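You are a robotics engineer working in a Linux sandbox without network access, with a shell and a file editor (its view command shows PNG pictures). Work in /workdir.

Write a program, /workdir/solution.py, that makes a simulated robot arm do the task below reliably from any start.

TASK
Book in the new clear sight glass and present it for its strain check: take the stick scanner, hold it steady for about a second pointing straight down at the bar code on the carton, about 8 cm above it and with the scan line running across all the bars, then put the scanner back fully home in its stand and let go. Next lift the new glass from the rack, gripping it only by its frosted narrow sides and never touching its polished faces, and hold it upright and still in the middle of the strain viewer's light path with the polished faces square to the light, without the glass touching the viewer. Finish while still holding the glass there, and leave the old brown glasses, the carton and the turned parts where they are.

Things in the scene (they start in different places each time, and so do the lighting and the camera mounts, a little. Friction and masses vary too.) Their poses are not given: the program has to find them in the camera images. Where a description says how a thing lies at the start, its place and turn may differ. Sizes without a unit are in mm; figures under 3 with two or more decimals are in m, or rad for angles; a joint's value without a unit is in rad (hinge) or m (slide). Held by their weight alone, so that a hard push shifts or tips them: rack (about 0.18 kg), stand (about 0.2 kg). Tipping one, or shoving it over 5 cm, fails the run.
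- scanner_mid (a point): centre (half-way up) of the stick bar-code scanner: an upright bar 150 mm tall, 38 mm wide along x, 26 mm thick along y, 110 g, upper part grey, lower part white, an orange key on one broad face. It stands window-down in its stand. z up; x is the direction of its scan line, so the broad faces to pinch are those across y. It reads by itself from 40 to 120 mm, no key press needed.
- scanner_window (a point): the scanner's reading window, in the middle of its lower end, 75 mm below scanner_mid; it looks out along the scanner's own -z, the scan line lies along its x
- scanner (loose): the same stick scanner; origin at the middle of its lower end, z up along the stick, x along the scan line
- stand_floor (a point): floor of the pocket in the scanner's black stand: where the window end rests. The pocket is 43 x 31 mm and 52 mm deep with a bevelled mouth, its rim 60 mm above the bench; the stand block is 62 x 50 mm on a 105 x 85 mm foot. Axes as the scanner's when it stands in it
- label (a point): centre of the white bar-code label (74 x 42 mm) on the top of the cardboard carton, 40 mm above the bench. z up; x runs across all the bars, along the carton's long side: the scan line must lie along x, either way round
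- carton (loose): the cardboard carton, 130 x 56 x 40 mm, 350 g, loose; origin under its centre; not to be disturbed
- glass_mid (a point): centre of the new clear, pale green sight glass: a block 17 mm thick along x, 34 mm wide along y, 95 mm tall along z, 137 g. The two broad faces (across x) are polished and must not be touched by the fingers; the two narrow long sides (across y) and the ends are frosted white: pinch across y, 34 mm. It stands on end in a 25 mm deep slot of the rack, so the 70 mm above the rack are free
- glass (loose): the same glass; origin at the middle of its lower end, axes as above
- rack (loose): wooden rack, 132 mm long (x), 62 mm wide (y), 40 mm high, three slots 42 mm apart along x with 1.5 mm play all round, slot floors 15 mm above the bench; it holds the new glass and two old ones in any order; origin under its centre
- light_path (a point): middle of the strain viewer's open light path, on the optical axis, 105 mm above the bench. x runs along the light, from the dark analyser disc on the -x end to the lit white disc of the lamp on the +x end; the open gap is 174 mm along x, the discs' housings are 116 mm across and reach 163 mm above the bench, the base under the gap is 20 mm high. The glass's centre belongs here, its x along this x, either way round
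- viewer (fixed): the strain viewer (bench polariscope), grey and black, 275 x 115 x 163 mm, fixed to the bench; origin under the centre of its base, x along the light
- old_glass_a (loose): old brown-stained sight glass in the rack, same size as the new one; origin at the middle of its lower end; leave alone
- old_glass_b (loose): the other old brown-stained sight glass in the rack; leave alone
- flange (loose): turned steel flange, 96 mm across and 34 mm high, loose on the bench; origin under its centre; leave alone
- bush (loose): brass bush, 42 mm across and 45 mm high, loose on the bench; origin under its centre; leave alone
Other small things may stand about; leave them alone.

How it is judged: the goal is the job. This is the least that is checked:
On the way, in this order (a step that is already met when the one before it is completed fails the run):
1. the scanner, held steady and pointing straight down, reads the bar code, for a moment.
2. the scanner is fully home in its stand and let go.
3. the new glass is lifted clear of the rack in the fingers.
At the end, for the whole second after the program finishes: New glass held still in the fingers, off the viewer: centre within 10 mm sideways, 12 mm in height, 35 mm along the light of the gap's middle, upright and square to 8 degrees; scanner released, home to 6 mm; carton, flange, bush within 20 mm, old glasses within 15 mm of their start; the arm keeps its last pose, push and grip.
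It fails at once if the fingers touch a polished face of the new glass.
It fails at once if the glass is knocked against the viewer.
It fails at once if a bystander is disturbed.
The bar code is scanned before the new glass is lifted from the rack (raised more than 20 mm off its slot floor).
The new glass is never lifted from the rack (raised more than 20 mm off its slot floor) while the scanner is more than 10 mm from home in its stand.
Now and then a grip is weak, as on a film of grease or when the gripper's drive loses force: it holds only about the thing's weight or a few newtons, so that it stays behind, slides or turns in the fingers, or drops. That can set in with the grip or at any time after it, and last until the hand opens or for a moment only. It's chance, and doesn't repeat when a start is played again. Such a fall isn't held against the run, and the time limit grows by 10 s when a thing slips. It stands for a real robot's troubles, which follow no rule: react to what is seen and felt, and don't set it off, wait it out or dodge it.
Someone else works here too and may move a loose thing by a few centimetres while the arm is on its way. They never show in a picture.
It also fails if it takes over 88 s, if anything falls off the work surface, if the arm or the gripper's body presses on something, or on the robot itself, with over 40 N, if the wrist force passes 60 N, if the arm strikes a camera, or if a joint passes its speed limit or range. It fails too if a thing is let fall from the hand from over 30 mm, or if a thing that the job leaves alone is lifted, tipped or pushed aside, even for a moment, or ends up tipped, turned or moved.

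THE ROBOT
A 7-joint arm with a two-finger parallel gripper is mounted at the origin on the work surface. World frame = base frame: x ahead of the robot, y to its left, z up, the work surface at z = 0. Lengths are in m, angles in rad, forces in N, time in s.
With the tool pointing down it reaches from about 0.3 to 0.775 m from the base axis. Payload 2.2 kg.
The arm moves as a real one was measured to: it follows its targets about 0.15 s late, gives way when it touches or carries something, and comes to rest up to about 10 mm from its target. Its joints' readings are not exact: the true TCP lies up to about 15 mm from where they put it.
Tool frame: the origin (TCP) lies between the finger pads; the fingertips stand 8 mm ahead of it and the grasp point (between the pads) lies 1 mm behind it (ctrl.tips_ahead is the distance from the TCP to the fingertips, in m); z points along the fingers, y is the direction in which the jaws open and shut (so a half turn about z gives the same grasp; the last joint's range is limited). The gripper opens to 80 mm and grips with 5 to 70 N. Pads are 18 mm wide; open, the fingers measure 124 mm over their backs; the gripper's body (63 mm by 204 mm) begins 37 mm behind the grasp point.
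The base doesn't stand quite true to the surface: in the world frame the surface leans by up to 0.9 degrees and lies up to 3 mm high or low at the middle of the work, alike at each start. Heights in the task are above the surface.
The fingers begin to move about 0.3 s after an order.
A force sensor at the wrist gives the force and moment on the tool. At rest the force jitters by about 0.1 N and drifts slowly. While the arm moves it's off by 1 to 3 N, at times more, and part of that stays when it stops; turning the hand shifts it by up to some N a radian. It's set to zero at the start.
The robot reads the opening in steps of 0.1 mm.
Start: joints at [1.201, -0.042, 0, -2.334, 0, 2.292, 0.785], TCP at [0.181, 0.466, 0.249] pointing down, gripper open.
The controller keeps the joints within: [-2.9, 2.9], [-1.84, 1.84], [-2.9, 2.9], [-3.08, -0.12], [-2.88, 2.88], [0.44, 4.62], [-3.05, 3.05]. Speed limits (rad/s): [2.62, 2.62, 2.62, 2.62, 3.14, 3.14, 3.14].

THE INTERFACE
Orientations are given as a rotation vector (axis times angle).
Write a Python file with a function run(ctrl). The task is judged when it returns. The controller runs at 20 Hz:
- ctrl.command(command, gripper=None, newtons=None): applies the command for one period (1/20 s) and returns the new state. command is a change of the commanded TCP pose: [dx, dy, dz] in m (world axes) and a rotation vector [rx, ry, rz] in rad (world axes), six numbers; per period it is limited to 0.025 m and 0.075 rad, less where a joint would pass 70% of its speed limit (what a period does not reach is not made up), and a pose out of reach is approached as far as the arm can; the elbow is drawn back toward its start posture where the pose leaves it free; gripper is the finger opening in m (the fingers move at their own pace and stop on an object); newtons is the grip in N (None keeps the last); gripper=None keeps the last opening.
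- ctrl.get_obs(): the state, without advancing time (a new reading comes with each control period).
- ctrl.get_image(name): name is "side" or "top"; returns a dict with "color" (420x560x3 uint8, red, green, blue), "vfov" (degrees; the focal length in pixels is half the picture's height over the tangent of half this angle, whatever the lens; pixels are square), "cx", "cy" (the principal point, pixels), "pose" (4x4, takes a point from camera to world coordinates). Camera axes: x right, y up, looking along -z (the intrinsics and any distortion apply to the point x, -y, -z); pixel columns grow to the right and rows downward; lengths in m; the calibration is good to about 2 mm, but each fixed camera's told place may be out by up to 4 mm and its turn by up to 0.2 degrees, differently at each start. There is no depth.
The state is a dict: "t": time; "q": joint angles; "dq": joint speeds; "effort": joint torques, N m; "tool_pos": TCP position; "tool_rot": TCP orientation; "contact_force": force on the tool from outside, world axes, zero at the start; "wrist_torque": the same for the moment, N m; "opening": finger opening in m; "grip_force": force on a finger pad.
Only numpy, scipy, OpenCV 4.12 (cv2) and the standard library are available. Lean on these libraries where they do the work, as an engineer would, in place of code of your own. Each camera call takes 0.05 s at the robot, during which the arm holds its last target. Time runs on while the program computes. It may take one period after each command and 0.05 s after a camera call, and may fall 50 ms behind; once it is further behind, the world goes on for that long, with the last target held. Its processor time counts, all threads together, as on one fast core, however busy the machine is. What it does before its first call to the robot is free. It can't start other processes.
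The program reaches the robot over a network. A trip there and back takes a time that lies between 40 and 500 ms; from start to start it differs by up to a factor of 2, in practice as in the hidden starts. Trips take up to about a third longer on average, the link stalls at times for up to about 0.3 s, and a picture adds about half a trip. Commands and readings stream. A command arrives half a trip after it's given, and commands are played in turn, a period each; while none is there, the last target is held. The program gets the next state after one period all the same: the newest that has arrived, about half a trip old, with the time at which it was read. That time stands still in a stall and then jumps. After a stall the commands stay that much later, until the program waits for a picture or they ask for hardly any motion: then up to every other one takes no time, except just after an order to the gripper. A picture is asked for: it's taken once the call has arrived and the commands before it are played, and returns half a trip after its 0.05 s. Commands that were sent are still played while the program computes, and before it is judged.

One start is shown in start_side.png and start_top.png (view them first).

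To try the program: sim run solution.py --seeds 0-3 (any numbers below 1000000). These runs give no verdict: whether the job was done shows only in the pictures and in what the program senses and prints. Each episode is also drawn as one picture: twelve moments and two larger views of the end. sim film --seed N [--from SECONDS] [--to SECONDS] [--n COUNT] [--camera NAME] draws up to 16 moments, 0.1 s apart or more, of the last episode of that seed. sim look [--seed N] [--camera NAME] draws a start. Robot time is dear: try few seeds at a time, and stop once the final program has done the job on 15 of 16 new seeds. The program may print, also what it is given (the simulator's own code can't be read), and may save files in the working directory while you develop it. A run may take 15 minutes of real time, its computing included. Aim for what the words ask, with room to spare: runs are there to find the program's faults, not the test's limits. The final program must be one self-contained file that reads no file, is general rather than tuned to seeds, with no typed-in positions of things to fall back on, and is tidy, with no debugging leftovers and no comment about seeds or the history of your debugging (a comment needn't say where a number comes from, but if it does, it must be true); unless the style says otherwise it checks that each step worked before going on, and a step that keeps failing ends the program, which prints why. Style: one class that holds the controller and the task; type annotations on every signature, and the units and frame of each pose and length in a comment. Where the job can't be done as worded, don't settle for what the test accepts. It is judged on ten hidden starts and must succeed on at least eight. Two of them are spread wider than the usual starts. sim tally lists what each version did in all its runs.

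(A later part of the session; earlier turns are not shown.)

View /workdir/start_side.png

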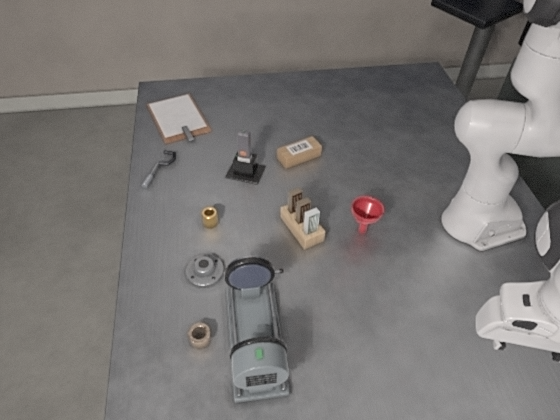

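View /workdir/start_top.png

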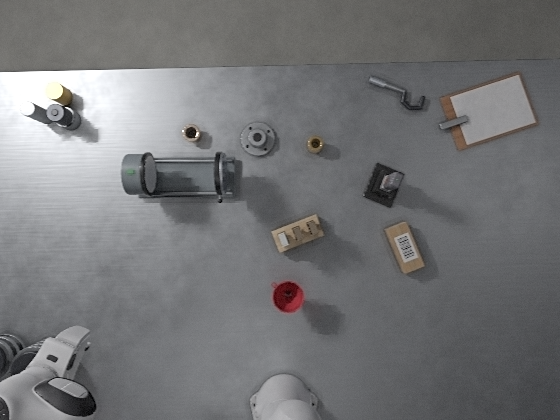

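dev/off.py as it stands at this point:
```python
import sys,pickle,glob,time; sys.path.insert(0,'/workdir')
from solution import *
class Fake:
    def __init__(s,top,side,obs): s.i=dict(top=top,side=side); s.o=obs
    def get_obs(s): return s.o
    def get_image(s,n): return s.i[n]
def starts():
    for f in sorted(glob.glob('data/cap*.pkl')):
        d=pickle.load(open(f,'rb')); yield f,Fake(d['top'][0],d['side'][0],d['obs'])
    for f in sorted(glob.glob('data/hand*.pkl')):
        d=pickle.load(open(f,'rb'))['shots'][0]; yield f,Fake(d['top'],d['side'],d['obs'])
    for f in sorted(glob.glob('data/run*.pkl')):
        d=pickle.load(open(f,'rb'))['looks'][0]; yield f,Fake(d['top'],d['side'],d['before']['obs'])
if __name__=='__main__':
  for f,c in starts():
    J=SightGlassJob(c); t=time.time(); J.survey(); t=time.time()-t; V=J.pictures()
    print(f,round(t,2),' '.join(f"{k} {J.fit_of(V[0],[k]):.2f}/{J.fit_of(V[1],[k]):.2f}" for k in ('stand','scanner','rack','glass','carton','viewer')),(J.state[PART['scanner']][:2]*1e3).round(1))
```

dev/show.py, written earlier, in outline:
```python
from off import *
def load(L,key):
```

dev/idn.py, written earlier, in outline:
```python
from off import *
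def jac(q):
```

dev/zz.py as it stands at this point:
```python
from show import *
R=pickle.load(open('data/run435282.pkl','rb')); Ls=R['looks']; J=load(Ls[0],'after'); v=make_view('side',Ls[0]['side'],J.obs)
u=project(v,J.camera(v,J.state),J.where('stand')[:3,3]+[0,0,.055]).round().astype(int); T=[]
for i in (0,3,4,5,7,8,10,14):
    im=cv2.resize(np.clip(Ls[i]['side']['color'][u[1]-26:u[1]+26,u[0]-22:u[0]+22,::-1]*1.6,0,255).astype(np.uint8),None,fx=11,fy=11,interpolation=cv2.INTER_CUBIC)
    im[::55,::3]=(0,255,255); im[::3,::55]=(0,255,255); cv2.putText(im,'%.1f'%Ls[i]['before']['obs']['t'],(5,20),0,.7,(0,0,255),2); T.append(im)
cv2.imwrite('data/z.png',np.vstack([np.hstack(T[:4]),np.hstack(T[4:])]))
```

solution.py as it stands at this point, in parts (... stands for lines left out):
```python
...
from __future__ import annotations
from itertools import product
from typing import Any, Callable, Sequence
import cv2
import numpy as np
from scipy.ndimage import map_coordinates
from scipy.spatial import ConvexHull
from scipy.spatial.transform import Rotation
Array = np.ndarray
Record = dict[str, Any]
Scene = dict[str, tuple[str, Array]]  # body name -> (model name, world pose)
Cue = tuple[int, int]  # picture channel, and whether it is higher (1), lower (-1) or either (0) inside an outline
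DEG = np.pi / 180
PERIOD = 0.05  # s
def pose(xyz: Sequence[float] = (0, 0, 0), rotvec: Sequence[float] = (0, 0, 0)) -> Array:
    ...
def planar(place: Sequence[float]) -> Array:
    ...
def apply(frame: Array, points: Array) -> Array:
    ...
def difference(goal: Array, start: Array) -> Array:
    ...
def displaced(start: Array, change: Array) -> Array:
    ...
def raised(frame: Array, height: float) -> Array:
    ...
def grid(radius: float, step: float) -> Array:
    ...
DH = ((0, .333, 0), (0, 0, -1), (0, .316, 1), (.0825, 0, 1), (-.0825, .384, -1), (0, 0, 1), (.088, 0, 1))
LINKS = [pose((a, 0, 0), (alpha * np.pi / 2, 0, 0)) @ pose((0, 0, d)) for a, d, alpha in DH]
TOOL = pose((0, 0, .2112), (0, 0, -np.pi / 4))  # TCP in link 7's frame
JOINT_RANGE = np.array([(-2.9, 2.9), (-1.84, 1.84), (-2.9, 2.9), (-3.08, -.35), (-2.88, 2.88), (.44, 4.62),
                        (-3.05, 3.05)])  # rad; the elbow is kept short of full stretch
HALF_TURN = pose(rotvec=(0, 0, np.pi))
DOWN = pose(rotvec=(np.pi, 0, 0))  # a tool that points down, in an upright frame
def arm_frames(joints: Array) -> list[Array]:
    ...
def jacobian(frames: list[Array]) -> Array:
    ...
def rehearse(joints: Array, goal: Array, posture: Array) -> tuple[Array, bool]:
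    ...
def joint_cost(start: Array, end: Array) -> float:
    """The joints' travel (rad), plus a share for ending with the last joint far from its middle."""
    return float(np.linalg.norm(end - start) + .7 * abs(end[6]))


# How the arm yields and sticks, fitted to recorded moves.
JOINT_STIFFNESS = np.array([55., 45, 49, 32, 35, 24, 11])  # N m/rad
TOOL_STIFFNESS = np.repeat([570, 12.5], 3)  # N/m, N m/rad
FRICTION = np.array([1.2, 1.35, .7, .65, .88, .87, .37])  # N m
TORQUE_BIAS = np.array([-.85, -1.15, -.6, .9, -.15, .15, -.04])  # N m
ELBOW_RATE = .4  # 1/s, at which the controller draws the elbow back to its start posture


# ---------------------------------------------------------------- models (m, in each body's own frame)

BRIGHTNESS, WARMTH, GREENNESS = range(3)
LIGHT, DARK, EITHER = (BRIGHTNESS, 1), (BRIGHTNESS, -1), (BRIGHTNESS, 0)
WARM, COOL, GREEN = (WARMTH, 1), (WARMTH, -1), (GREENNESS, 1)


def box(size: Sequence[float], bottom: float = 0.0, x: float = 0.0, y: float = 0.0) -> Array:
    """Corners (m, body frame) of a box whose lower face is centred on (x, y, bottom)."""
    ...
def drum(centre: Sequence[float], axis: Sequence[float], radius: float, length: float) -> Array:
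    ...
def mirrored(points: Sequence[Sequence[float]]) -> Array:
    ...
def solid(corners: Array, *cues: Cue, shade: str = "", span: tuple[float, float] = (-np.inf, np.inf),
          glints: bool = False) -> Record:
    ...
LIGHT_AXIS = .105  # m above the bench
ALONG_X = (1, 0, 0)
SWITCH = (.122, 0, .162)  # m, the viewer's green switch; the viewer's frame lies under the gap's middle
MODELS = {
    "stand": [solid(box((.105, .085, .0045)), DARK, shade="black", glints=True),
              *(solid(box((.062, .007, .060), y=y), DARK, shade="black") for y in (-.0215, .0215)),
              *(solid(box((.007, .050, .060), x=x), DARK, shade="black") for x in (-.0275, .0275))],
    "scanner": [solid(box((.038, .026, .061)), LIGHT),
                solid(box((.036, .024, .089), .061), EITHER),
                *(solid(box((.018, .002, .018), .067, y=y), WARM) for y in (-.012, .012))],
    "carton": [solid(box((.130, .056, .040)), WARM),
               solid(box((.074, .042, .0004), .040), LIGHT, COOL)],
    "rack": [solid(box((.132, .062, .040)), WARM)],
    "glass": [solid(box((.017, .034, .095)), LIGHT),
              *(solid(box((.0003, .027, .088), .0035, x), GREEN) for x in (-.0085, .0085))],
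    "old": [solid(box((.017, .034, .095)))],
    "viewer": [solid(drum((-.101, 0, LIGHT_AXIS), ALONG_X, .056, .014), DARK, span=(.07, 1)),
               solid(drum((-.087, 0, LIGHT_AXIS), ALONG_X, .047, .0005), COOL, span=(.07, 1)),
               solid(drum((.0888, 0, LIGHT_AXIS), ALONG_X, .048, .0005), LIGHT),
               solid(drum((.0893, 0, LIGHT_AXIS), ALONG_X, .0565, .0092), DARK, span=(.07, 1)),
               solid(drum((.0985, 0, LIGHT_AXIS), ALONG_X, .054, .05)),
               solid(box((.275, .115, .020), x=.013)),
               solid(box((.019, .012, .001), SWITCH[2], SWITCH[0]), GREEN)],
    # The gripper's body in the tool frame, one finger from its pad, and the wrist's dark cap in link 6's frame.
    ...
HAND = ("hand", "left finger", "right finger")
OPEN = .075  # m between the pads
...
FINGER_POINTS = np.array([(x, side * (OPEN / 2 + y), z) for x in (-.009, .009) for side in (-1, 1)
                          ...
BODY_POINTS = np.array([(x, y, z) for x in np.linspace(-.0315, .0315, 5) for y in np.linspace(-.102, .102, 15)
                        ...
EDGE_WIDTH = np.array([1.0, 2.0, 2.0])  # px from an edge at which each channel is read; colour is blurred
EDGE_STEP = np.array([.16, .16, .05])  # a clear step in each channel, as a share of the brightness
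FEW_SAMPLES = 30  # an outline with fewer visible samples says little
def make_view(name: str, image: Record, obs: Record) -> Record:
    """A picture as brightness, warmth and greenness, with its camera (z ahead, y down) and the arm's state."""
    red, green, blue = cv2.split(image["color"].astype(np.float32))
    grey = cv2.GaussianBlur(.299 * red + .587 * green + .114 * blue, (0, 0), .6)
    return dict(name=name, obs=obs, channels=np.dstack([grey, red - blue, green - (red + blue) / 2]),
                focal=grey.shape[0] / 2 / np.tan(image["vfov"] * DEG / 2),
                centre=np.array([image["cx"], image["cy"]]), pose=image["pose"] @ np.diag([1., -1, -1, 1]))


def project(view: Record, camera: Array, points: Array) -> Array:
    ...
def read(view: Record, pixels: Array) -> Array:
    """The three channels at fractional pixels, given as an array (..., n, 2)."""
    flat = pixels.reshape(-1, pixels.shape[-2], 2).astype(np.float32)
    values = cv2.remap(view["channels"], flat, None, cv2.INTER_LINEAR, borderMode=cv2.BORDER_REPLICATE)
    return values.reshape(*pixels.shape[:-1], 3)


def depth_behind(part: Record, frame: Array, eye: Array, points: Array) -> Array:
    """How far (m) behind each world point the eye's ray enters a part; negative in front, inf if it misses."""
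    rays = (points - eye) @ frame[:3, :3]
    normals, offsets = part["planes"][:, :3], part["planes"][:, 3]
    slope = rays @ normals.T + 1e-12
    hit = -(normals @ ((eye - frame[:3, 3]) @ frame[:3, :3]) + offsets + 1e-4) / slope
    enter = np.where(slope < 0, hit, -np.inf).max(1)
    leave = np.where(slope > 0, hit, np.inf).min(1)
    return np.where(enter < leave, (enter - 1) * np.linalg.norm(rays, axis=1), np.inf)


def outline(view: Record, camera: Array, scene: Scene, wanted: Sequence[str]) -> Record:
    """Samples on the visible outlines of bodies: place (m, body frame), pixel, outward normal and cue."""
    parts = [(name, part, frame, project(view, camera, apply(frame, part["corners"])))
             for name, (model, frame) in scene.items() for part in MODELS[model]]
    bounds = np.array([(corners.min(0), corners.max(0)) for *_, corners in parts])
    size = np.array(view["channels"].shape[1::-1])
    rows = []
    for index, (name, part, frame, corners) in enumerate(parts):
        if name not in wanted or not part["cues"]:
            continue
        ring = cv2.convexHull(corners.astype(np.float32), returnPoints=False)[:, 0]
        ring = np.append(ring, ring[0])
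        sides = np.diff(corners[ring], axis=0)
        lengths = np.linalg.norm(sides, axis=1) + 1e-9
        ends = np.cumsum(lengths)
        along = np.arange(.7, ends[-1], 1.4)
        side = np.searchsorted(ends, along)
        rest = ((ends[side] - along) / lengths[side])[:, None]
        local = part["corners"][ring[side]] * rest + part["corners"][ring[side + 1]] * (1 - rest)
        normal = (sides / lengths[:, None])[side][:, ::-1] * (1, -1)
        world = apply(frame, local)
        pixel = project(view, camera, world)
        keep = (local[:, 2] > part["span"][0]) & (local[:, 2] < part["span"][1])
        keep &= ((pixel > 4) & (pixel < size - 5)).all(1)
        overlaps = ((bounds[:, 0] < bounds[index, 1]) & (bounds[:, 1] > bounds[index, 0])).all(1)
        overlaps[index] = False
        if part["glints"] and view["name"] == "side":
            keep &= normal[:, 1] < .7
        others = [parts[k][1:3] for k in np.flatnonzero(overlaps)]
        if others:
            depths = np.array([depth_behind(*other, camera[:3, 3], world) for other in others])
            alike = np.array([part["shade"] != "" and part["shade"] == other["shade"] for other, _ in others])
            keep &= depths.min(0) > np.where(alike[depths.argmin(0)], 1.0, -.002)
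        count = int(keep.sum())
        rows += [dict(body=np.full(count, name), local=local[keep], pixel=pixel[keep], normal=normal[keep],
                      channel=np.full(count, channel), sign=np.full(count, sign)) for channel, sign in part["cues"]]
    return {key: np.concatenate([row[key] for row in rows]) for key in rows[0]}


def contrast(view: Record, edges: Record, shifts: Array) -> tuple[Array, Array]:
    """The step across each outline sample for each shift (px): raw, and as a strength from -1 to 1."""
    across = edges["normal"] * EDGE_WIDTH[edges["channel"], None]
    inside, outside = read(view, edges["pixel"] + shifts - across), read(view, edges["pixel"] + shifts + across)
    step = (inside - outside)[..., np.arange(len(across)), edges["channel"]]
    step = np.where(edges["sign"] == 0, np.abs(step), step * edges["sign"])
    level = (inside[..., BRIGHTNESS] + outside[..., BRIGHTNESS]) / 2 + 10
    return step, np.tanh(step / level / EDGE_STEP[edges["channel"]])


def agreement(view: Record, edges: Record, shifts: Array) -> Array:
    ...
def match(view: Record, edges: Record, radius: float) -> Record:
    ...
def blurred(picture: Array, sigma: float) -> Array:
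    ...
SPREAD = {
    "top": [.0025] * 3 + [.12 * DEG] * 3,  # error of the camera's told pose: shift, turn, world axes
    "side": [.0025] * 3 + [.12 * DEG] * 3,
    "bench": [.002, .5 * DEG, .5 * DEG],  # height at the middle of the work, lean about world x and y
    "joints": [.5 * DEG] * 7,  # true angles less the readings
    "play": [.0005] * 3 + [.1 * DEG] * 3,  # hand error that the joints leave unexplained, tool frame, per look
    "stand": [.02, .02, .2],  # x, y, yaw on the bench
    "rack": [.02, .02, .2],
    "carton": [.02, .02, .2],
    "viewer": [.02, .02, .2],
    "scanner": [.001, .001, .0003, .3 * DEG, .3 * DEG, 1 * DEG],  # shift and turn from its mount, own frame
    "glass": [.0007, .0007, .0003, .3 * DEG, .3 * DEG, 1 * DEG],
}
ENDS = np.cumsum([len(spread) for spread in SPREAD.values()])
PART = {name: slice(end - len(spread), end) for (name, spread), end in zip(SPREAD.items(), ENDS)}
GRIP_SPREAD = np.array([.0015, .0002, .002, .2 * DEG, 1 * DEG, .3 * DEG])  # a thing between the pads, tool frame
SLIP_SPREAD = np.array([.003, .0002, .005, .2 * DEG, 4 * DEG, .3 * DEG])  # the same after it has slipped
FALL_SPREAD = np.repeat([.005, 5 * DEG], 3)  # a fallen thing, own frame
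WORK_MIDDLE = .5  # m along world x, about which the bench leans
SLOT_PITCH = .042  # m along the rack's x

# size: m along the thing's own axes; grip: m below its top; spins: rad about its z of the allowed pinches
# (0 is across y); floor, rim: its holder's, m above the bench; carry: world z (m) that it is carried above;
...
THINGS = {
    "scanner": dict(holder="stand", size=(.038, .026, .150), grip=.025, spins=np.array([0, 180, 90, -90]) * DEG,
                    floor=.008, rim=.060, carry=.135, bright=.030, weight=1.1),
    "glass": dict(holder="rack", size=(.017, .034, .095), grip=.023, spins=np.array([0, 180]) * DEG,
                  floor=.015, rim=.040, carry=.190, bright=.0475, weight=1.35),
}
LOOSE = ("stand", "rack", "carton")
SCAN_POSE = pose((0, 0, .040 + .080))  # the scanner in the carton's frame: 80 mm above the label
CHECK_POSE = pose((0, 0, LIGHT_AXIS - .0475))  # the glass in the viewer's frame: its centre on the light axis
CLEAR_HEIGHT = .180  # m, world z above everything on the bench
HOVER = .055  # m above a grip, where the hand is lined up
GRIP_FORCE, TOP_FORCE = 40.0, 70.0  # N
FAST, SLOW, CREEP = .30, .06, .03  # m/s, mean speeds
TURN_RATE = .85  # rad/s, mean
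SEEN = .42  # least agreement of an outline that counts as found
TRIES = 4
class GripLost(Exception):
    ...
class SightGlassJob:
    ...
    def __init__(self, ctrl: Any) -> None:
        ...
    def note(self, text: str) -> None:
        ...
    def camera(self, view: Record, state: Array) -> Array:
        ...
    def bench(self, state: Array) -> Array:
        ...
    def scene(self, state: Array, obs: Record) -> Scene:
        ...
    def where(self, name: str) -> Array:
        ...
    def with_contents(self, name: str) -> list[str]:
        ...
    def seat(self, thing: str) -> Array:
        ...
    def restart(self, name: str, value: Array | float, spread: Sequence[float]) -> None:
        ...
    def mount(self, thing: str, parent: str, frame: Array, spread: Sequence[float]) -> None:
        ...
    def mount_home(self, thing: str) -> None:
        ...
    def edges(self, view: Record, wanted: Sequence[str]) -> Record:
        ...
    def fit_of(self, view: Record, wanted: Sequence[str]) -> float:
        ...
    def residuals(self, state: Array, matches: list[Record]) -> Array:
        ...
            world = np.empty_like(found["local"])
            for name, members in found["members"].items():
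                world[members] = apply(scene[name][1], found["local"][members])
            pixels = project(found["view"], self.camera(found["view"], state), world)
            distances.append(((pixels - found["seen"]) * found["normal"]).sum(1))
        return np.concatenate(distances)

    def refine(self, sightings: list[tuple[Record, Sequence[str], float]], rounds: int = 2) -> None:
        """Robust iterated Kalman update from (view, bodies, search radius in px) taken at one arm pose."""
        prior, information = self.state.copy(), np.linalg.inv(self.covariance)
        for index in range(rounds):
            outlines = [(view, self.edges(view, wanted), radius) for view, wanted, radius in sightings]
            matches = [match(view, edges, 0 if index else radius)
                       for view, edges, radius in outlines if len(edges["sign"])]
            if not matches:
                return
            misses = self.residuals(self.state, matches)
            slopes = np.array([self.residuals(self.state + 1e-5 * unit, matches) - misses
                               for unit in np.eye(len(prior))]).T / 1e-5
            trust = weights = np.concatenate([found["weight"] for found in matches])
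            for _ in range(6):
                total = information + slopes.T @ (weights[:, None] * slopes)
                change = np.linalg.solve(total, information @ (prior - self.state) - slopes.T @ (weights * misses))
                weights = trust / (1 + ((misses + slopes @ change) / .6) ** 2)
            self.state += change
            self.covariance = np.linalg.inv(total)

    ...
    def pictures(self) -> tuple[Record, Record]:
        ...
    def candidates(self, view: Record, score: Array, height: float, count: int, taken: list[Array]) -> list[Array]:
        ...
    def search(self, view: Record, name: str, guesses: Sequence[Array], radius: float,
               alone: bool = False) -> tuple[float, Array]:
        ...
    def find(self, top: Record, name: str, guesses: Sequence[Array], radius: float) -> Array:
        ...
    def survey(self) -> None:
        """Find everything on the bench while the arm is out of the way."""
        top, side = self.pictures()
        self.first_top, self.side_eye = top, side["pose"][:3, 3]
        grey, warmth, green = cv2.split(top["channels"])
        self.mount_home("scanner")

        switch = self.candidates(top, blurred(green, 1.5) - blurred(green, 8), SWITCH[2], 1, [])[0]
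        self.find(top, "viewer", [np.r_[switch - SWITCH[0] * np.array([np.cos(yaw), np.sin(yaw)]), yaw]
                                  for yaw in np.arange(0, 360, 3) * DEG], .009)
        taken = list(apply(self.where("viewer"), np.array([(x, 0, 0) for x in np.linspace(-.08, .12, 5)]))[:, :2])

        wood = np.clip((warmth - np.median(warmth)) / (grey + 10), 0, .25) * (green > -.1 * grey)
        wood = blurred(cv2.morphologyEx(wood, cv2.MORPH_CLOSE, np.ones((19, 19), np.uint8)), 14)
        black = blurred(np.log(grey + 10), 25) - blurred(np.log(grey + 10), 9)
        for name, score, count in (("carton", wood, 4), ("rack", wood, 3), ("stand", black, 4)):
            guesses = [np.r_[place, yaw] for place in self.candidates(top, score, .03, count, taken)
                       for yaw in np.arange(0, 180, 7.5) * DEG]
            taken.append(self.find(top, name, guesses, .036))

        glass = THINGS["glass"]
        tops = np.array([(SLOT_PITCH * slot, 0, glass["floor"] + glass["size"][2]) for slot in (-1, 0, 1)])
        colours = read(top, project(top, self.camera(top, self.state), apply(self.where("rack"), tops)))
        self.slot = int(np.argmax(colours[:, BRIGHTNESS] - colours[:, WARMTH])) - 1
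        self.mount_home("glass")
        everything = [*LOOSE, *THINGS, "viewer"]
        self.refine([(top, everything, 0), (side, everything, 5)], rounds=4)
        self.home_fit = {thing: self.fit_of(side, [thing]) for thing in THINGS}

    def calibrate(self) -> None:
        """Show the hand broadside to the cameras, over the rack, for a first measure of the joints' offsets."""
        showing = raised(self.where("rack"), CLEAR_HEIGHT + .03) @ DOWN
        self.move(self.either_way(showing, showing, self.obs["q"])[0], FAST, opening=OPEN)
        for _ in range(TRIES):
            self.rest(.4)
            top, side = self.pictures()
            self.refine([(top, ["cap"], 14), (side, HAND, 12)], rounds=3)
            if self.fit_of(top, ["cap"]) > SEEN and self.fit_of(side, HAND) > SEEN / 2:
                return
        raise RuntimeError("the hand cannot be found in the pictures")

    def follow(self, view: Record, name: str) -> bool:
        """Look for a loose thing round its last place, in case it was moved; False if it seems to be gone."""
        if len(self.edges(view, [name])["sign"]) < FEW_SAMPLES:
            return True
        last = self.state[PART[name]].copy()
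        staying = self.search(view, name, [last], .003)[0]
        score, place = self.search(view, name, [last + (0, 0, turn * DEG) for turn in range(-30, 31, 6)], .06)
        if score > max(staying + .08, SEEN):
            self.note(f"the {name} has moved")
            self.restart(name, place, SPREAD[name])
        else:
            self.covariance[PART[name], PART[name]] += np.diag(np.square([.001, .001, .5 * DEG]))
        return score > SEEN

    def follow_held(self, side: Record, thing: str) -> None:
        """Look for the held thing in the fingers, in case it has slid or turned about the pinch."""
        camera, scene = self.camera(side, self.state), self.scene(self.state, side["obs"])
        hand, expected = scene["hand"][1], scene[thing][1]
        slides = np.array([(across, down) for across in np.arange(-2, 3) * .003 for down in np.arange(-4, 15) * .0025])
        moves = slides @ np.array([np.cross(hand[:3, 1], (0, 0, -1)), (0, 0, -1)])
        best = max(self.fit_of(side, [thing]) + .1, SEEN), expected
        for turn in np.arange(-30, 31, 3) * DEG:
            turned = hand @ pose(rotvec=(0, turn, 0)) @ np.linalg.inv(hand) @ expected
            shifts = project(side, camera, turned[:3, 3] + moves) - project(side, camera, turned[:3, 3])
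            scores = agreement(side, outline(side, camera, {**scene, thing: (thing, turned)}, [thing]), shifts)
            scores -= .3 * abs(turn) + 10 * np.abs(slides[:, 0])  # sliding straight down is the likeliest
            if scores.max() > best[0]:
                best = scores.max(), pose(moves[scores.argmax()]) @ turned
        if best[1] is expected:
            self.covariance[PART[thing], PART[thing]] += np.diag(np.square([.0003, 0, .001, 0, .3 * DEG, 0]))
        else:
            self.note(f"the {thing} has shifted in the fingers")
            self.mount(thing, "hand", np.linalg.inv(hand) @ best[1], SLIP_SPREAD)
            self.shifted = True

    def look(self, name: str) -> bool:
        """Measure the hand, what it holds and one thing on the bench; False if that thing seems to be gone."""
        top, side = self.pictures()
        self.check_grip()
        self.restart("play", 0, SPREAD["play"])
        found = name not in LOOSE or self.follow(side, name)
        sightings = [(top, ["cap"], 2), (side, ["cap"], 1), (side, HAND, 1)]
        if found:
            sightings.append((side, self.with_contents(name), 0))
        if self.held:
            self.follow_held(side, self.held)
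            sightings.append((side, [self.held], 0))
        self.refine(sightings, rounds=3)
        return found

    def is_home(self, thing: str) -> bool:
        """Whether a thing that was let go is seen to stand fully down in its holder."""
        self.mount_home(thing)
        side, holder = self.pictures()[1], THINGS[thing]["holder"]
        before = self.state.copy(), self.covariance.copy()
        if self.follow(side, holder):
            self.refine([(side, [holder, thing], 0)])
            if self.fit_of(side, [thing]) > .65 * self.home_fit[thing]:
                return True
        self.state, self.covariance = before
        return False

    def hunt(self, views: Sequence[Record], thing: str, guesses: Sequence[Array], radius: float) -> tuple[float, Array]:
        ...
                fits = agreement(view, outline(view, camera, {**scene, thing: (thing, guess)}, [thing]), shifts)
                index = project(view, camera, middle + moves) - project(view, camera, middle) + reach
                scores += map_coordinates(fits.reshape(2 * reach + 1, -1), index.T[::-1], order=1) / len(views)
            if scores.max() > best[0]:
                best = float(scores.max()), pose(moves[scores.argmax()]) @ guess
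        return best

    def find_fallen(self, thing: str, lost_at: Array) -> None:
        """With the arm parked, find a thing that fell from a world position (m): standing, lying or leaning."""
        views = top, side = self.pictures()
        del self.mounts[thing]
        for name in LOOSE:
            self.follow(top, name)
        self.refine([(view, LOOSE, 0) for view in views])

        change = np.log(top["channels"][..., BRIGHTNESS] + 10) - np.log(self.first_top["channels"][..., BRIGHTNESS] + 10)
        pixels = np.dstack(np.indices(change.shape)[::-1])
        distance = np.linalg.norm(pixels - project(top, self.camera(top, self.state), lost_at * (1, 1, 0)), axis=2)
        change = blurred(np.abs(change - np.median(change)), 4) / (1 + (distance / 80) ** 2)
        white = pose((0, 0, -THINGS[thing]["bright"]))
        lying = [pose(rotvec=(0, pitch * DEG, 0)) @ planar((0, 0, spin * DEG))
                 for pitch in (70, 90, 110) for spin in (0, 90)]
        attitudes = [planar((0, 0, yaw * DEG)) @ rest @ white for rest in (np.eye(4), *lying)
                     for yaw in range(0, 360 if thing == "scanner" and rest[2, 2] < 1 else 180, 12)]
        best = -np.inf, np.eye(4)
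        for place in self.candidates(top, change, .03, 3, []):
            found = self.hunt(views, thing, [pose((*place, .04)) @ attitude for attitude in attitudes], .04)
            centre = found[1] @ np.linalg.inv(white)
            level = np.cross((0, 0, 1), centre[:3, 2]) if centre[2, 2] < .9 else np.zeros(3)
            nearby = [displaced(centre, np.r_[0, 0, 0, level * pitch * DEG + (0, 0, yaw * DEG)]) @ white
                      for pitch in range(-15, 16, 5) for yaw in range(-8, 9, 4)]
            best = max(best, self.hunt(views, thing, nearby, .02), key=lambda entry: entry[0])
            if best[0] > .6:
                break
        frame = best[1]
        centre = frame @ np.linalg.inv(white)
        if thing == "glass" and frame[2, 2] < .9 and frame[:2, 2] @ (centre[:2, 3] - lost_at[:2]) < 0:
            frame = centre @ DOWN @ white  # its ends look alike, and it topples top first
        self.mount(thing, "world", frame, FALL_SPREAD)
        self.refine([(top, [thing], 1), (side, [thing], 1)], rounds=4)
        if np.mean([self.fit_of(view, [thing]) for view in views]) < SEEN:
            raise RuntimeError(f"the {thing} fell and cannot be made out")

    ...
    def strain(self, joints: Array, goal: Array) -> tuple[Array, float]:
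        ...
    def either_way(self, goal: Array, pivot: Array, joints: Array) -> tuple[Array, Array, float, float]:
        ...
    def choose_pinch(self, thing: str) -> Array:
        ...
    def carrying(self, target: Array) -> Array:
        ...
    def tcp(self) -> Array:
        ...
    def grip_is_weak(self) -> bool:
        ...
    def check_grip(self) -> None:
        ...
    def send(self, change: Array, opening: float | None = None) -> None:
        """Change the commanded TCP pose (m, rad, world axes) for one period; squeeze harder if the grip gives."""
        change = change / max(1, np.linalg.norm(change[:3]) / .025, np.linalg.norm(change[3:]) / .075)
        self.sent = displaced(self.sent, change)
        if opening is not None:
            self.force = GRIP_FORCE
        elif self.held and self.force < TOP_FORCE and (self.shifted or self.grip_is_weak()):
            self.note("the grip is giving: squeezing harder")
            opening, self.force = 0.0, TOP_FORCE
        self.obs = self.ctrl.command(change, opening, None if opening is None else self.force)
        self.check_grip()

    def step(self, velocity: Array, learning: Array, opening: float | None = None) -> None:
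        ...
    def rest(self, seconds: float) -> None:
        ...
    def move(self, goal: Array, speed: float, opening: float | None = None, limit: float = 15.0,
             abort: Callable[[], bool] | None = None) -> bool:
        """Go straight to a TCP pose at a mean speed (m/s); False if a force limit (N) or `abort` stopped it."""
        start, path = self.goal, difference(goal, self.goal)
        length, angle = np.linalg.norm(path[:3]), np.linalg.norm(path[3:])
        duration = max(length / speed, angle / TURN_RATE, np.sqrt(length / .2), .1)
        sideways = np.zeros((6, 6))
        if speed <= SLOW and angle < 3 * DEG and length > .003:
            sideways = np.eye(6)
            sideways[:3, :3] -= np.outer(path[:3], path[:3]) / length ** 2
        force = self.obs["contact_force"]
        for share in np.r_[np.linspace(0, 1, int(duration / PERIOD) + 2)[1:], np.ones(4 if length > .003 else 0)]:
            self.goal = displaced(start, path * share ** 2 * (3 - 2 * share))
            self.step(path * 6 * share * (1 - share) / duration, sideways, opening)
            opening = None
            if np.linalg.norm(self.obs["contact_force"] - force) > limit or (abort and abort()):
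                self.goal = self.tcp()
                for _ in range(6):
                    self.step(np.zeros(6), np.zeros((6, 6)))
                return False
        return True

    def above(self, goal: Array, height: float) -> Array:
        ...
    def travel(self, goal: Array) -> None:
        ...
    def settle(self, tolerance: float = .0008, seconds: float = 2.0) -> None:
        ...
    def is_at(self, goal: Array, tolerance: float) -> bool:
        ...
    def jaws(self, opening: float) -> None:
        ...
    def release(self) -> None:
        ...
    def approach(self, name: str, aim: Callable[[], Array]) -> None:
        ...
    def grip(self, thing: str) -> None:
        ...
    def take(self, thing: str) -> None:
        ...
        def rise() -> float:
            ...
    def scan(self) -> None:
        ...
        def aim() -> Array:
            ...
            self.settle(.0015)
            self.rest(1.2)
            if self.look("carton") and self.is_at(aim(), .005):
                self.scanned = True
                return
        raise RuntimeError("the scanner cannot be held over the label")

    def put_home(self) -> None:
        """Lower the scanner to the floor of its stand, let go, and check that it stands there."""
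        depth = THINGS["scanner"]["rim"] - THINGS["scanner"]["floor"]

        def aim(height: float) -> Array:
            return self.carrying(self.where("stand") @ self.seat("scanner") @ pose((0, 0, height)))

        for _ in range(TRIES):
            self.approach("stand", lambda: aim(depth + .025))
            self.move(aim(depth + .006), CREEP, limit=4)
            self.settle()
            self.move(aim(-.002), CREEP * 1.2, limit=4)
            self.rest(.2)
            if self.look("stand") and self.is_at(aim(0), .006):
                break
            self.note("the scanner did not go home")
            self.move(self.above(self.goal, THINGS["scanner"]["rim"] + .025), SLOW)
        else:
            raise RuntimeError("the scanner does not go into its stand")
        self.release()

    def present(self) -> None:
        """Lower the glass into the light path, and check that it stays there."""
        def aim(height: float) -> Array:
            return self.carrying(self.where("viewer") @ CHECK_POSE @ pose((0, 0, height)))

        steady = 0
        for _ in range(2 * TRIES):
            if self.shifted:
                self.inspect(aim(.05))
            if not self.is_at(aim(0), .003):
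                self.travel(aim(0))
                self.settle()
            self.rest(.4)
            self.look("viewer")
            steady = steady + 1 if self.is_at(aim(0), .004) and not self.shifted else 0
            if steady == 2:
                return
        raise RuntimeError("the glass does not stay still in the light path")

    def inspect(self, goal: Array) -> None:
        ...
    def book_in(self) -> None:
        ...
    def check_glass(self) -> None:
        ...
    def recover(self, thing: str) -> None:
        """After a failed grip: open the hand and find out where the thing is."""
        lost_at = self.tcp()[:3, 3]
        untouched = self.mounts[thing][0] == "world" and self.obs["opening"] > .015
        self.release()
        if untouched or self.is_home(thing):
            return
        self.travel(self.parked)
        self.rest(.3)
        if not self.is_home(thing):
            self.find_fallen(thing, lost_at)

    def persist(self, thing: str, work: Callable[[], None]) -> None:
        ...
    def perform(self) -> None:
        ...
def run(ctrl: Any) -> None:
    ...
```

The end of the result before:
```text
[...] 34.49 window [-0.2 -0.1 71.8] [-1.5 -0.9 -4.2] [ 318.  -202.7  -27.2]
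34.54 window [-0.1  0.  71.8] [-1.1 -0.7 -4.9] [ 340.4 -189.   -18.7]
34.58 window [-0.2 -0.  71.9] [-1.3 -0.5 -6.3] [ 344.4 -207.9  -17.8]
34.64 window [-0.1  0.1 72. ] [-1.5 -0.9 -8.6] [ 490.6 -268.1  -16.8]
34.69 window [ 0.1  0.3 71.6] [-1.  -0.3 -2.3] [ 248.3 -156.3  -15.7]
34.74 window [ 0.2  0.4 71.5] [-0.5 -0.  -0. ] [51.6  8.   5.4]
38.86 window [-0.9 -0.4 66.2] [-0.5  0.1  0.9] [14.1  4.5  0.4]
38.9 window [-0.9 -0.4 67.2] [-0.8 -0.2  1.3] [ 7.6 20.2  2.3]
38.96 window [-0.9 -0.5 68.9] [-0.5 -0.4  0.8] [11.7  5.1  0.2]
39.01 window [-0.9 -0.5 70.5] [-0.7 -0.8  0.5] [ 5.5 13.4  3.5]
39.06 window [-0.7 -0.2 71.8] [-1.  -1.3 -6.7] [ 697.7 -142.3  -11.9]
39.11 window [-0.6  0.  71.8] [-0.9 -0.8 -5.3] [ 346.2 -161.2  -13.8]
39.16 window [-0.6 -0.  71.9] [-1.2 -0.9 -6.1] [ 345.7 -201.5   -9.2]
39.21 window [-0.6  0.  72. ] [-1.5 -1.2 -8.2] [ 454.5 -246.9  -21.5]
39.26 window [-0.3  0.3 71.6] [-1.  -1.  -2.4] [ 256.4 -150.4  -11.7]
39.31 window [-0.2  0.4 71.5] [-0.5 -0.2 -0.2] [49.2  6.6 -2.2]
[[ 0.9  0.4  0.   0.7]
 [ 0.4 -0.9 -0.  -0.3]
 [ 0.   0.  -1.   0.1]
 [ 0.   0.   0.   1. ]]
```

```bash
cd /workdir; export OMP_NUM_THREADS=1; mkdir -p data/fall; for r in 450619 444916 458158; do cp data/run$r.pkl data/fall/a$r.pkl; done; cp data/run435282.pkl data/fall/slide435282.pkl
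cat > dev/sideonly.py <<'E'
from off import *
np.set_printoptions(precision=1,suppress=True,linewidth=220)
E=[]
for f,c in starts():
    J=SightGlassJob(c); J.survey(); top,side=J.pictures(); x,P=J.state.copy(),J.covariance.copy(); r=[]
    for n,th in (('stand','scanner'),('stand',None),('rack','glass'),('carton','carton')):
        J.state,J.covariance=x.copy(),P.copy(); J.restart(n,x[PART[n]],SPREAD[n]); a=J.where(th or n); J.refine([(side,J.with_contents(n) if th else [n],0)],4); r+=list(difference(J.where(th or n),a)[[0,1,5]]*[1e3,1e3,57])
    E.append(r)
E=np.array(E); print(E.mean(0),E.std(0),abs(E).max(0),sep='\n')
E
python3 dev/sideonly.py
python3 - <<'E'
import sys; sys.path.insert(0,'dev')
from show import *
for f in sorted(glob.glob('data/run*.pkl')):
  R=pickle.load(open(f,'rb')); S=R['steps']; P=lambda o:pose(o['tool_pos'],o['tool_rot'])
  G=P([s[0] for s in S if s[0]['grip_force']>20][0])
  for ph in ('take:scanner','put_'):
    A=np.array([np.r_[apply(np.linalg.inv(G)@P(o),np.array([0,0,.124]))*1e3,G[:3,:3].T@o['wrist_torque']*1e3] for o,_,_,_,p,_ in S if p.startswith(ph) and o['grip_force']>20] or np.zeros((1,6)))
    A=A[(A[:,2]>74)&(A[:,2]<120)]
    if len(A): print(f[8:14],ph[:4],'x',A[:,0].min().round(1),A[:,0].max().round(1),'y',A[:,1].min().round(1),A[:,1].max().round(1),'tx',A[:,3].min().round(),A[:,3].max().round(),'ty',A[:,4].min().round(),A[:,4].max().round())
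E
```

```text
[ 0.   0.3 -0.5  0.1  0.5 -0.3 -0.3 -1.1 -0.2  0.1 -0.7 -0.2]
[0.1 0.3 0.8 0.6 0.4 1.  0.2 0.4 0.5 1.1 0.5 0.8]
[0.3 0.9 1.9 1.8 1.1 2.  0.7 1.8 1.5 4.4 1.4 4.1]
432804 take x 0.7 4.7 y 0.1 1.3 tx -28.0 8.0 ty -192.0 -9.0
432804 put_ x 1.9 2.5 y -0.3 -0.1 tx -20.0 7.0 ty -6.0 14.0
435282 take x 0.9 2.7 y 1.1 3.4 tx 7.0 49.0 ty -162.0 -25.0
435869 take x -0.3 2.8 y 0.1 0.9 tx 2.0 23.0 ty -137.0 4.0
435869 put_ x -2.2 -0.2 y 0.8 0.8 tx 7.0 33.0 ty 10.0 37.0
444313 take x 1.8 2.8 y 0.0 0.5 tx -25.0 7.0 ty -132.0 21.0
444313 put_ x -1.8 0.0 y -0.5 0.7 tx -15.0 13.0 ty -7.0 19.0
444916 take x 1.8 3.8 y -1.2 -0.0 tx -3.0 31.0 ty -160.0 3.0
450619 take x 1.1 3.4 y 0.4 2.8 tx -23.0 14.0 ty -194.0 5.0
458158 take x 1.3 3.4 y 0.7 2.6 tx -4.0 24.0 ty -191.0 -26.0
458158 put_ x 0.2 0.8 y 0.3 0.7 tx -7.0 18.0 ty -21.0 2.0
472347 take x 1.6 4.1 y 1.6 3.7 tx 3.0 89.0 ty -164.0 -23.0
472347 put_ x 1.2 1.7 y 0.4 1.7 tx -6.0 15.0 ty -45.0 -18.0
```

```bash
cd /workdir; export OMP_NUM_THREADS=1; python3 - <<'E'
import sys; sys.path.insert(0,'dev')
from idn import *
A=[];B=[]
for f in sorted(glob.glob('data/run*.pkl')):
  S=pickle.load(open(f,'rb'))['steps']; rows={}
  for k in range(8,len(S)-1):
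    o,g,t,tr,ph,sent=S[k]
    if o['grip_force']<20 or not ph.startswith(('take','put_')) or abs(o['t']-S[k-6][0]['t']-.3)>.01: continue
    J,T=jac(o['q']); v=J@o['dq']
    if .025<abs(v[2])<.05 and np.linalg.norm(v[:2])<.006 and t[2,3]<.19:
        K=np.diag(JOINT_STIFFNESS)+J.T@(TOOL_STIFFNESS[:,None]*J); e=difference(S[k-2][5],T)-v*.19
        rows.setdefault((ph[-5:] if ph[0]=='t' else 'anner',int(np.sign(v[2]))),[]).append(np.r_[K@np.linalg.pinv(J)@e-J[2]*1.1,np.sign(o['dq'])*(abs(o['dq'])>.005)])
  for k,v in rows.items(): print(f[8:14],k,len(v),np.median(v,0)[[1,3,5]],np.median(v,0)[[8,10,12]])
E
```

```text
432804 ('anner', 1) 21 [-0.97 -0.07 -1.18] [-1.  1. -1.]
432804 ('anner', -1) 17 [-1.14  1.64  1.3 ] [ 1. -1.  1.]
432804 ('glass', 1) 15 [-0.5  -2.02 -1.26] [-1.  0. -1.]
435282 ('anner', 1) 23 [-0.05 -0.62 -1.22] [-1.  1. -1.]
435282 ('anner', -1) 2 [-3.12  2.82  0.96] [ 1. -1.  1.]
435869 ('anner', 1) 25 [ 0.17 -0.74 -1.17] [-1.  1. -1.]
435869 ('anner', -1) 17 [-1.43  1.74  1.27] [ 1. -1.  1.]
435869 ('glass', 1) 16 [-0.45 -1.96 -1.29] [-1.  0. -1.]
444313 ('anner', 1) 19 [-1.1  -0.25 -1.13] [-1.  1. -1.]
444313 ('anner', -1) 17 [-1.22  1.61  1.22] [ 1. -1.  1.]
444313 ('glass', 1) 15 [ 0.03 -2.34 -1.36] [-1.  0. -1.]
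444916 ('anner', 1) 23 [-0.05 -0.53 -1.06] [-1.  1. -1.]
450619 ('anner', 1) 22 [ 0.23 -0.73 -1.19] [-1.  1. -1.]
458158 ('anner', 1) 23 [-0.28 -0.62 -1.17] [-1.  1. -1.]
458158 ('anner', -1) 14 [-0.54  1.29  1.27] [ 1.  -0.5  1. ]
458158 ('glass', 1) 14 [-0.54 -1.88 -1.23] [-1.  0. -1.]
472347 ('anner', 1) 21 [-2.    0.32 -1.24] [-1.  1. -1.]
472347 ('anner', -1) 13 [-1.66  1.93  1.3 ] [ 1. -1.  1.]
472347 ('glass', 1) 15 [-1.04 -1.72 -1.29] [-1.  0. -1.]
```

```bash
cd /workdir; export OMP_NUM_THREADS=1; python3 - <<'E'
s=open('solution.py').read()
def rep(a,b,n=1):
    global s
    assert s.count(a)==n,a
    s=s.replace(a,b)
rep(".88, .87, .37]",".88, 1.15, .37]"); rep("-.15, .15, -.04]","-.15, .05, -.04]")
# faster contrast
rep('''    across = edges["normal"] * EDGE_WIDTH[edges["channel"], None]
    inside, outside = read(view, edges["pixel"] + shifts - across), read(view, edges["pixel"] + shifts + across)
    step = (inside - outside)[..., np.arange(len(across)), edges["channel"]]
    step = np.where(edges["sign"] == 0, np.abs(step), step * edges["sign"])
    level = (inside[..., BRIGHTNESS] + outside[..., BRIGHTNESS]) / 2 + 10
    return step, np.tanh(step / level / EDGE_STEP[edges["channel"]])
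''','''    across = edges["normal"] * EDGE_WIDTH[edges["channel"], None]
    channel, shifts = edges["channel"], np.float32(shifts)
    step = read(view, channel, edges["pixel"] - across, shifts) - read(view, channel, edges["pixel"] + across, shifts)
    step = np.where(edges["sign"] == 0, np.abs(step), step * np.float32(edges["sign"]))
    level = read(view, LEVEL, edges["pixel"], shifts)
    return step, np.tanh(step / level / np.float32(EDGE_STEP[channel]))
''')
a=s.index("def read("); b=s.index("def depth_behind")
s=s[:a]+'''def read(view: Record, channel: Array | int, pixels: Array, shifts: Array) -> Array:
    """Channel values (m, n) at n fractional pixels, for m shifts (px) given as (m, 1, 2) or (m, n, 2)."""
    channels = view["channels"]
    column = shifts[..., 0] + np.float32(pixels[:, 0])
    row = shifts[..., 1] + np.float32(pixels[:, 1])
    row = row.clip(0, channels.shape[1] - 1) + np.float32(channel * channels.shape[1])
    return cv2.remap(channels.reshape(-1, channels.shape[2]), column, row, cv2.INTER_LINEAR,
                     borderMode=cv2.BORDER_REPLICATE)


'''+s[b:]
rep("BRIGHTNESS, WARMTH, GREENNESS = range(3)","BRIGHTNESS, WARMTH, GREENNESS, LEVEL = range(4)  # picture channels; steps are judged against the local level")
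rep('''    return dict(name=name, obs=obs, channels=np.dstack([grey, red - blue, green - (red + blue) / 2]),
                focal=grey.shape[0] / 2 / np.tan(image["vfov"] * DEG / 2),''','''    channels = np.stack([grey, red - blue, green - (red + blue) / 2, blurred(grey, 1) + 10])
    return dict(name=name, obs=obs, channels=channels, focal=grey.shape[0] / 2 / np.tan(image["vfov"] * DEG / 2),''')
rep("cv2.GaussianBlur(.299 * red + .587 * green + .114 * blue, (0, 0), .6)","blurred(.299 * red + .587 * green + .114 * blue, .6)")
rep('''A picture as brightness, warmth and greenness, with''','''A picture as a stack of channels, with''')
rep('view["channels"].shape[1::-1]','view["channels"].shape[:0:-1]')
rep('''grey, warmth, green = cv2.split(top["channels"])''','''grey, warmth, green, level = top["channels"]''')
rep("/ (grey + 10), 0, .25)","/ level, 0, .25)"); rep("np.log(grey + 10)","np.log(level)",2)
rep('''        colours = read(top, project(top, self.camera(top, self.state), apply(self.where("rack"), tops)))
        self.slot = int(np.argmax(colours[:, BRIGHTNESS] - colours[:, WARMTH])) - 1''','''        columns, rows = project(top, self.camera(top, self.state), apply(self.where("rack"), tops)).T
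        self.slot = int(map_coordinates(level - warmth, [rows, columns], order=1).argmax()) - 1''')
rep('''np.log(top["channels"][..., BRIGHTNESS] + 10) - np.log(self.first_top["channels"][..., BRIGHTNESS] + 10)''','''np.log(top["channels"][LEVEL] / self.first_top["channels"][LEVEL])''')
# trust of repeated sightings
rep('''rounds: int = 2) -> None:
        """Robust iterated Kalman update from (view, bodies, search radius in px) taken at one arm pose."""''','''rounds: int = 3,
               known: Sequence[str] = ()) -> None:
        """Robust iterated Kalman update from (view, bodies, search radius in px) taken at one arm pose.

        Known bodies count for less: they were seen from the same angle before, with the same errors.
        """''')
rep('''np.concatenate([found["weight"] for found in matches])''','''np.concatenate([found["weight"] * np.where(np.isin(found["body"], known), .2, 1)
                                              for found in matches])''')
rep("self.refine(sightings, rounds=3)","self.refine(sightings, known=self.with_contents(name))")
rep("self.refine([(side, [holder, thing], 0)])","self.refine([(side, [holder, thing], 0)], known=[holder])")
rep("(side, HAND, 12)], rounds=3)","(side, HAND, 12)])")
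rep("[.001, .001, .5 * DEG]","[.001, .001, .1 * DEG]")
rep("[.0003, 0, .001, 0, .3 * DEG, 0]","[.0003, 0, .002, 0, .3 * DEG, 0]")
rep('''            opening, self.force = 0.0, TOP_FORCE
''','''            opening, self.force = 0.0, TOP_FORCE
            self.covariance[PART[self.held], PART[self.held]] += np.diag(SLIP_SPREAD ** 2)
''')
rep("SLIP_SPREAD = np.array([.003, .0002, .005, .2 * DEG, 4 * DEG, .3 * DEG])","SLIP_SPREAD = np.array([.002, .0002, .005, .2 * DEG, 3 * DEG, .3 * DEG])")
# force stop needs two readings
rep('''        force = self.obs["contact_force"]
''','''        force, pressed = self.obs["contact_force"], 0
''')
rep('''            if np.linalg.norm(self.obs["contact_force"] - force) > limit or (abort and abort()):''','''            pressed = pressed + 1 if np.linalg.norm(self.obs["contact_force"] - force) > limit else 0
            if pressed == 2 or (abort and abort()):''')
a=s.index("    def put_home"); b=s.index("    def present")
s=s[:a]+'''    def put_home(self) -> None:
        """Lower the scanner to the floor of its stand and let go.

        If it lands on the rim it is tried a little to either side, first along the side camera's line of
        sight, where the pictures say least.
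        """
        depth = THINGS["scanner"]["rim"] - THINGS["scanner"]["floor"]
        sight = (self.side_eye - self.where("stand")[:3, 3]) * (1, 1, 0)
        sight /= np.linalg.norm(sight)

        def aim(height: float, offset: Sequence[float] = (0, 0)) -> Array:
            shift = offset[0] * sight + offset[1] * np.cross((0, 0, 1), sight)
            return self.carrying(pose(shift) @ self.where("stand") @ self.seat("scanner") @ pose((0, 0, height)))

        self.approach("stand", lambda: aim(depth + .025))
        for offset in .004 * np.array([(0, 0), (-1, 0), (1, 0), (0, 1), (0, -1), (-2, 0), (2, 0), (0, 0)]):
            self.move(aim(depth + .006, offset), CREEP, limit=4)
            self.settle(.001, 1.2)
            self.move(aim(-.002, offset), 1.2 * CREEP, limit=4.5)
            self.rest(.2)
            self.look("stand")
            if self.is_at(aim(0, offset), .006):
                return self.release()
            self.note("the scanner did not go home")
            self.move(self.above(self.goal, THINGS["scanner"]["rim"] + .012), SLOW)
        raise RuntimeError("the scanner does not go into its stand")

'''+s[b:]
open('solution.py','w').write(s)
E
cat > dev/fall.py <<'E'
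from show import *
T=[]
for f in sys.argv[1:]:
    R=pickle.load(open(f,'rb')); L=[L for L in R['looks'] if L['phase'].startswith('find_fallen')][0]; th=L['phase'][12:]; J=load(L,'before'); J.target=th
    J.first_top=make_view('top',R['looks'][0]['top'],J.obs); J.side_eye=L['side']['pose'][:3,3]
    lost=[s for s in R['steps'] if s[4].startswith('recover')][0][2][:3,3]
    h=J.hunt
    def hh(*a):
        r=h(*a); print('   hunt',round(r[0],2),r[1][:3,3]*100,r[1][2,:3]); return r
    J.hunt=hh; t=time.time()
    try:
        J.find_fallen(th,lost); print(f,round(time.time()-t,1),'s',J.where(th)[:3,3]*100,J.where(th)[2,:3]*100,[round(J.fit_of(v,[th]),2) for v in J.pictures()])
        st=J.strain; 
        p=J.choose_pinch(th); print('  pinch',(J.where(th)@p)[:3,2]*100,p[:3,2]*100)
    except RuntimeError as e: print(f,e)
    T.append(np.hstack([draw(J,L,cam,J.where(th)[:3,3]+[0,0,.02],55,5) for cam in ('top','side')]))
cv2.imwrite('data/z.png',np.vstack(T))
E
python3 dev/off.py | tail -3; python3 dev/fall.py data/fall/a*.pkl
```

```text
data/run450619.pkl 2.5 stand 0.99/0.91 scanner 0.76/0.89 rack 0.89/0.84 glass 0.52/0.71 carton 0.84/0.78 viewer 0.95/0.84 [-0.6  0.7]
data/run458158.pkl 2.37 stand 0.99/0.77 scanner 0.74/0.91 rack 0.91/0.88 glass 0.50/0.69 carton 0.81/0.77 viewer 0.94/0.86 [-0.5  0.2]
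data/run472347.pkl 1.82 stand 0.98/0.93 scanner 0.72/0.69 rack 0.80/0.80 glass 0.59/0.70 carton 0.73/0.72 viewer 0.87/0.87 [ 0. -0.]
   hunt 0.5 [ 52.3 -32.2   0.2] [0. 0. 1.]
   hunt 0.53 [ 52.3 -32.2   0.2] [0. 0. 1.]
   hunt 0.57 [ 38.4 -35.7   6.9] [-0.   0.9 -0.3]
   hunt 0.45 [ 37.7 -37.5   8.4] [-0.   0.9 -0.4]
   hunt 0.1 [ 13.6 -31.    1.8] [-1.  0.  0.]
   hunt 0.11 [ 13.9 -30.5   2.9] [-1.   0.  -0.1]
data/fall/a444916.pkl 10.6 s [ 52.7 -32.3   0. ] [-1.7 -4.7 99.9] [0.8, 0.33]
data/fall/a444916.pkl there is no safe way to grip the scanner where it is
   hunt 0.5 [ 55.5 -45.3   1.4] [-0.   0.9  0.3]
   hunt 0.39 [ 55.  -45.5   1.4] [-0.   1.   0.3]
   hunt 0.65 [ 48.  -23.1   4.7] [-1.  0.  0.]
   hunt 0.62 [ 47.9 -22.7   5.6] [-1.   0.  -0.1]
data/fall/a450619.pkl 7.4 s [ 48.2 -22.9   5. ] [-99.9  -1.8  -3.9] [0.7, 0.61]
data/fall/a450619.pkl there is no safe way to grip the scanner where it is
   hunt 0.43 [53.7 -7.1  4.8] [-0.   0.9 -0.3]
   hunt 0.45 [53.3 -7.7  6.7] [-0.   0.8 -0.6]
   hunt 0.57 [33.8 -6.8  1.7] [-0.  1.  0.]
   hunt 0.64 [34.2 -7.2  1.6] [-0.   1.   0.1]
data/fall/a458158.pkl 4.2 s [43.2 -4.4  1.9] [  -1.3 -100.    -2.4] [0.7, 0.71]
data/fall/a458158.pkl there is no safe way to grip the glass where it is
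```

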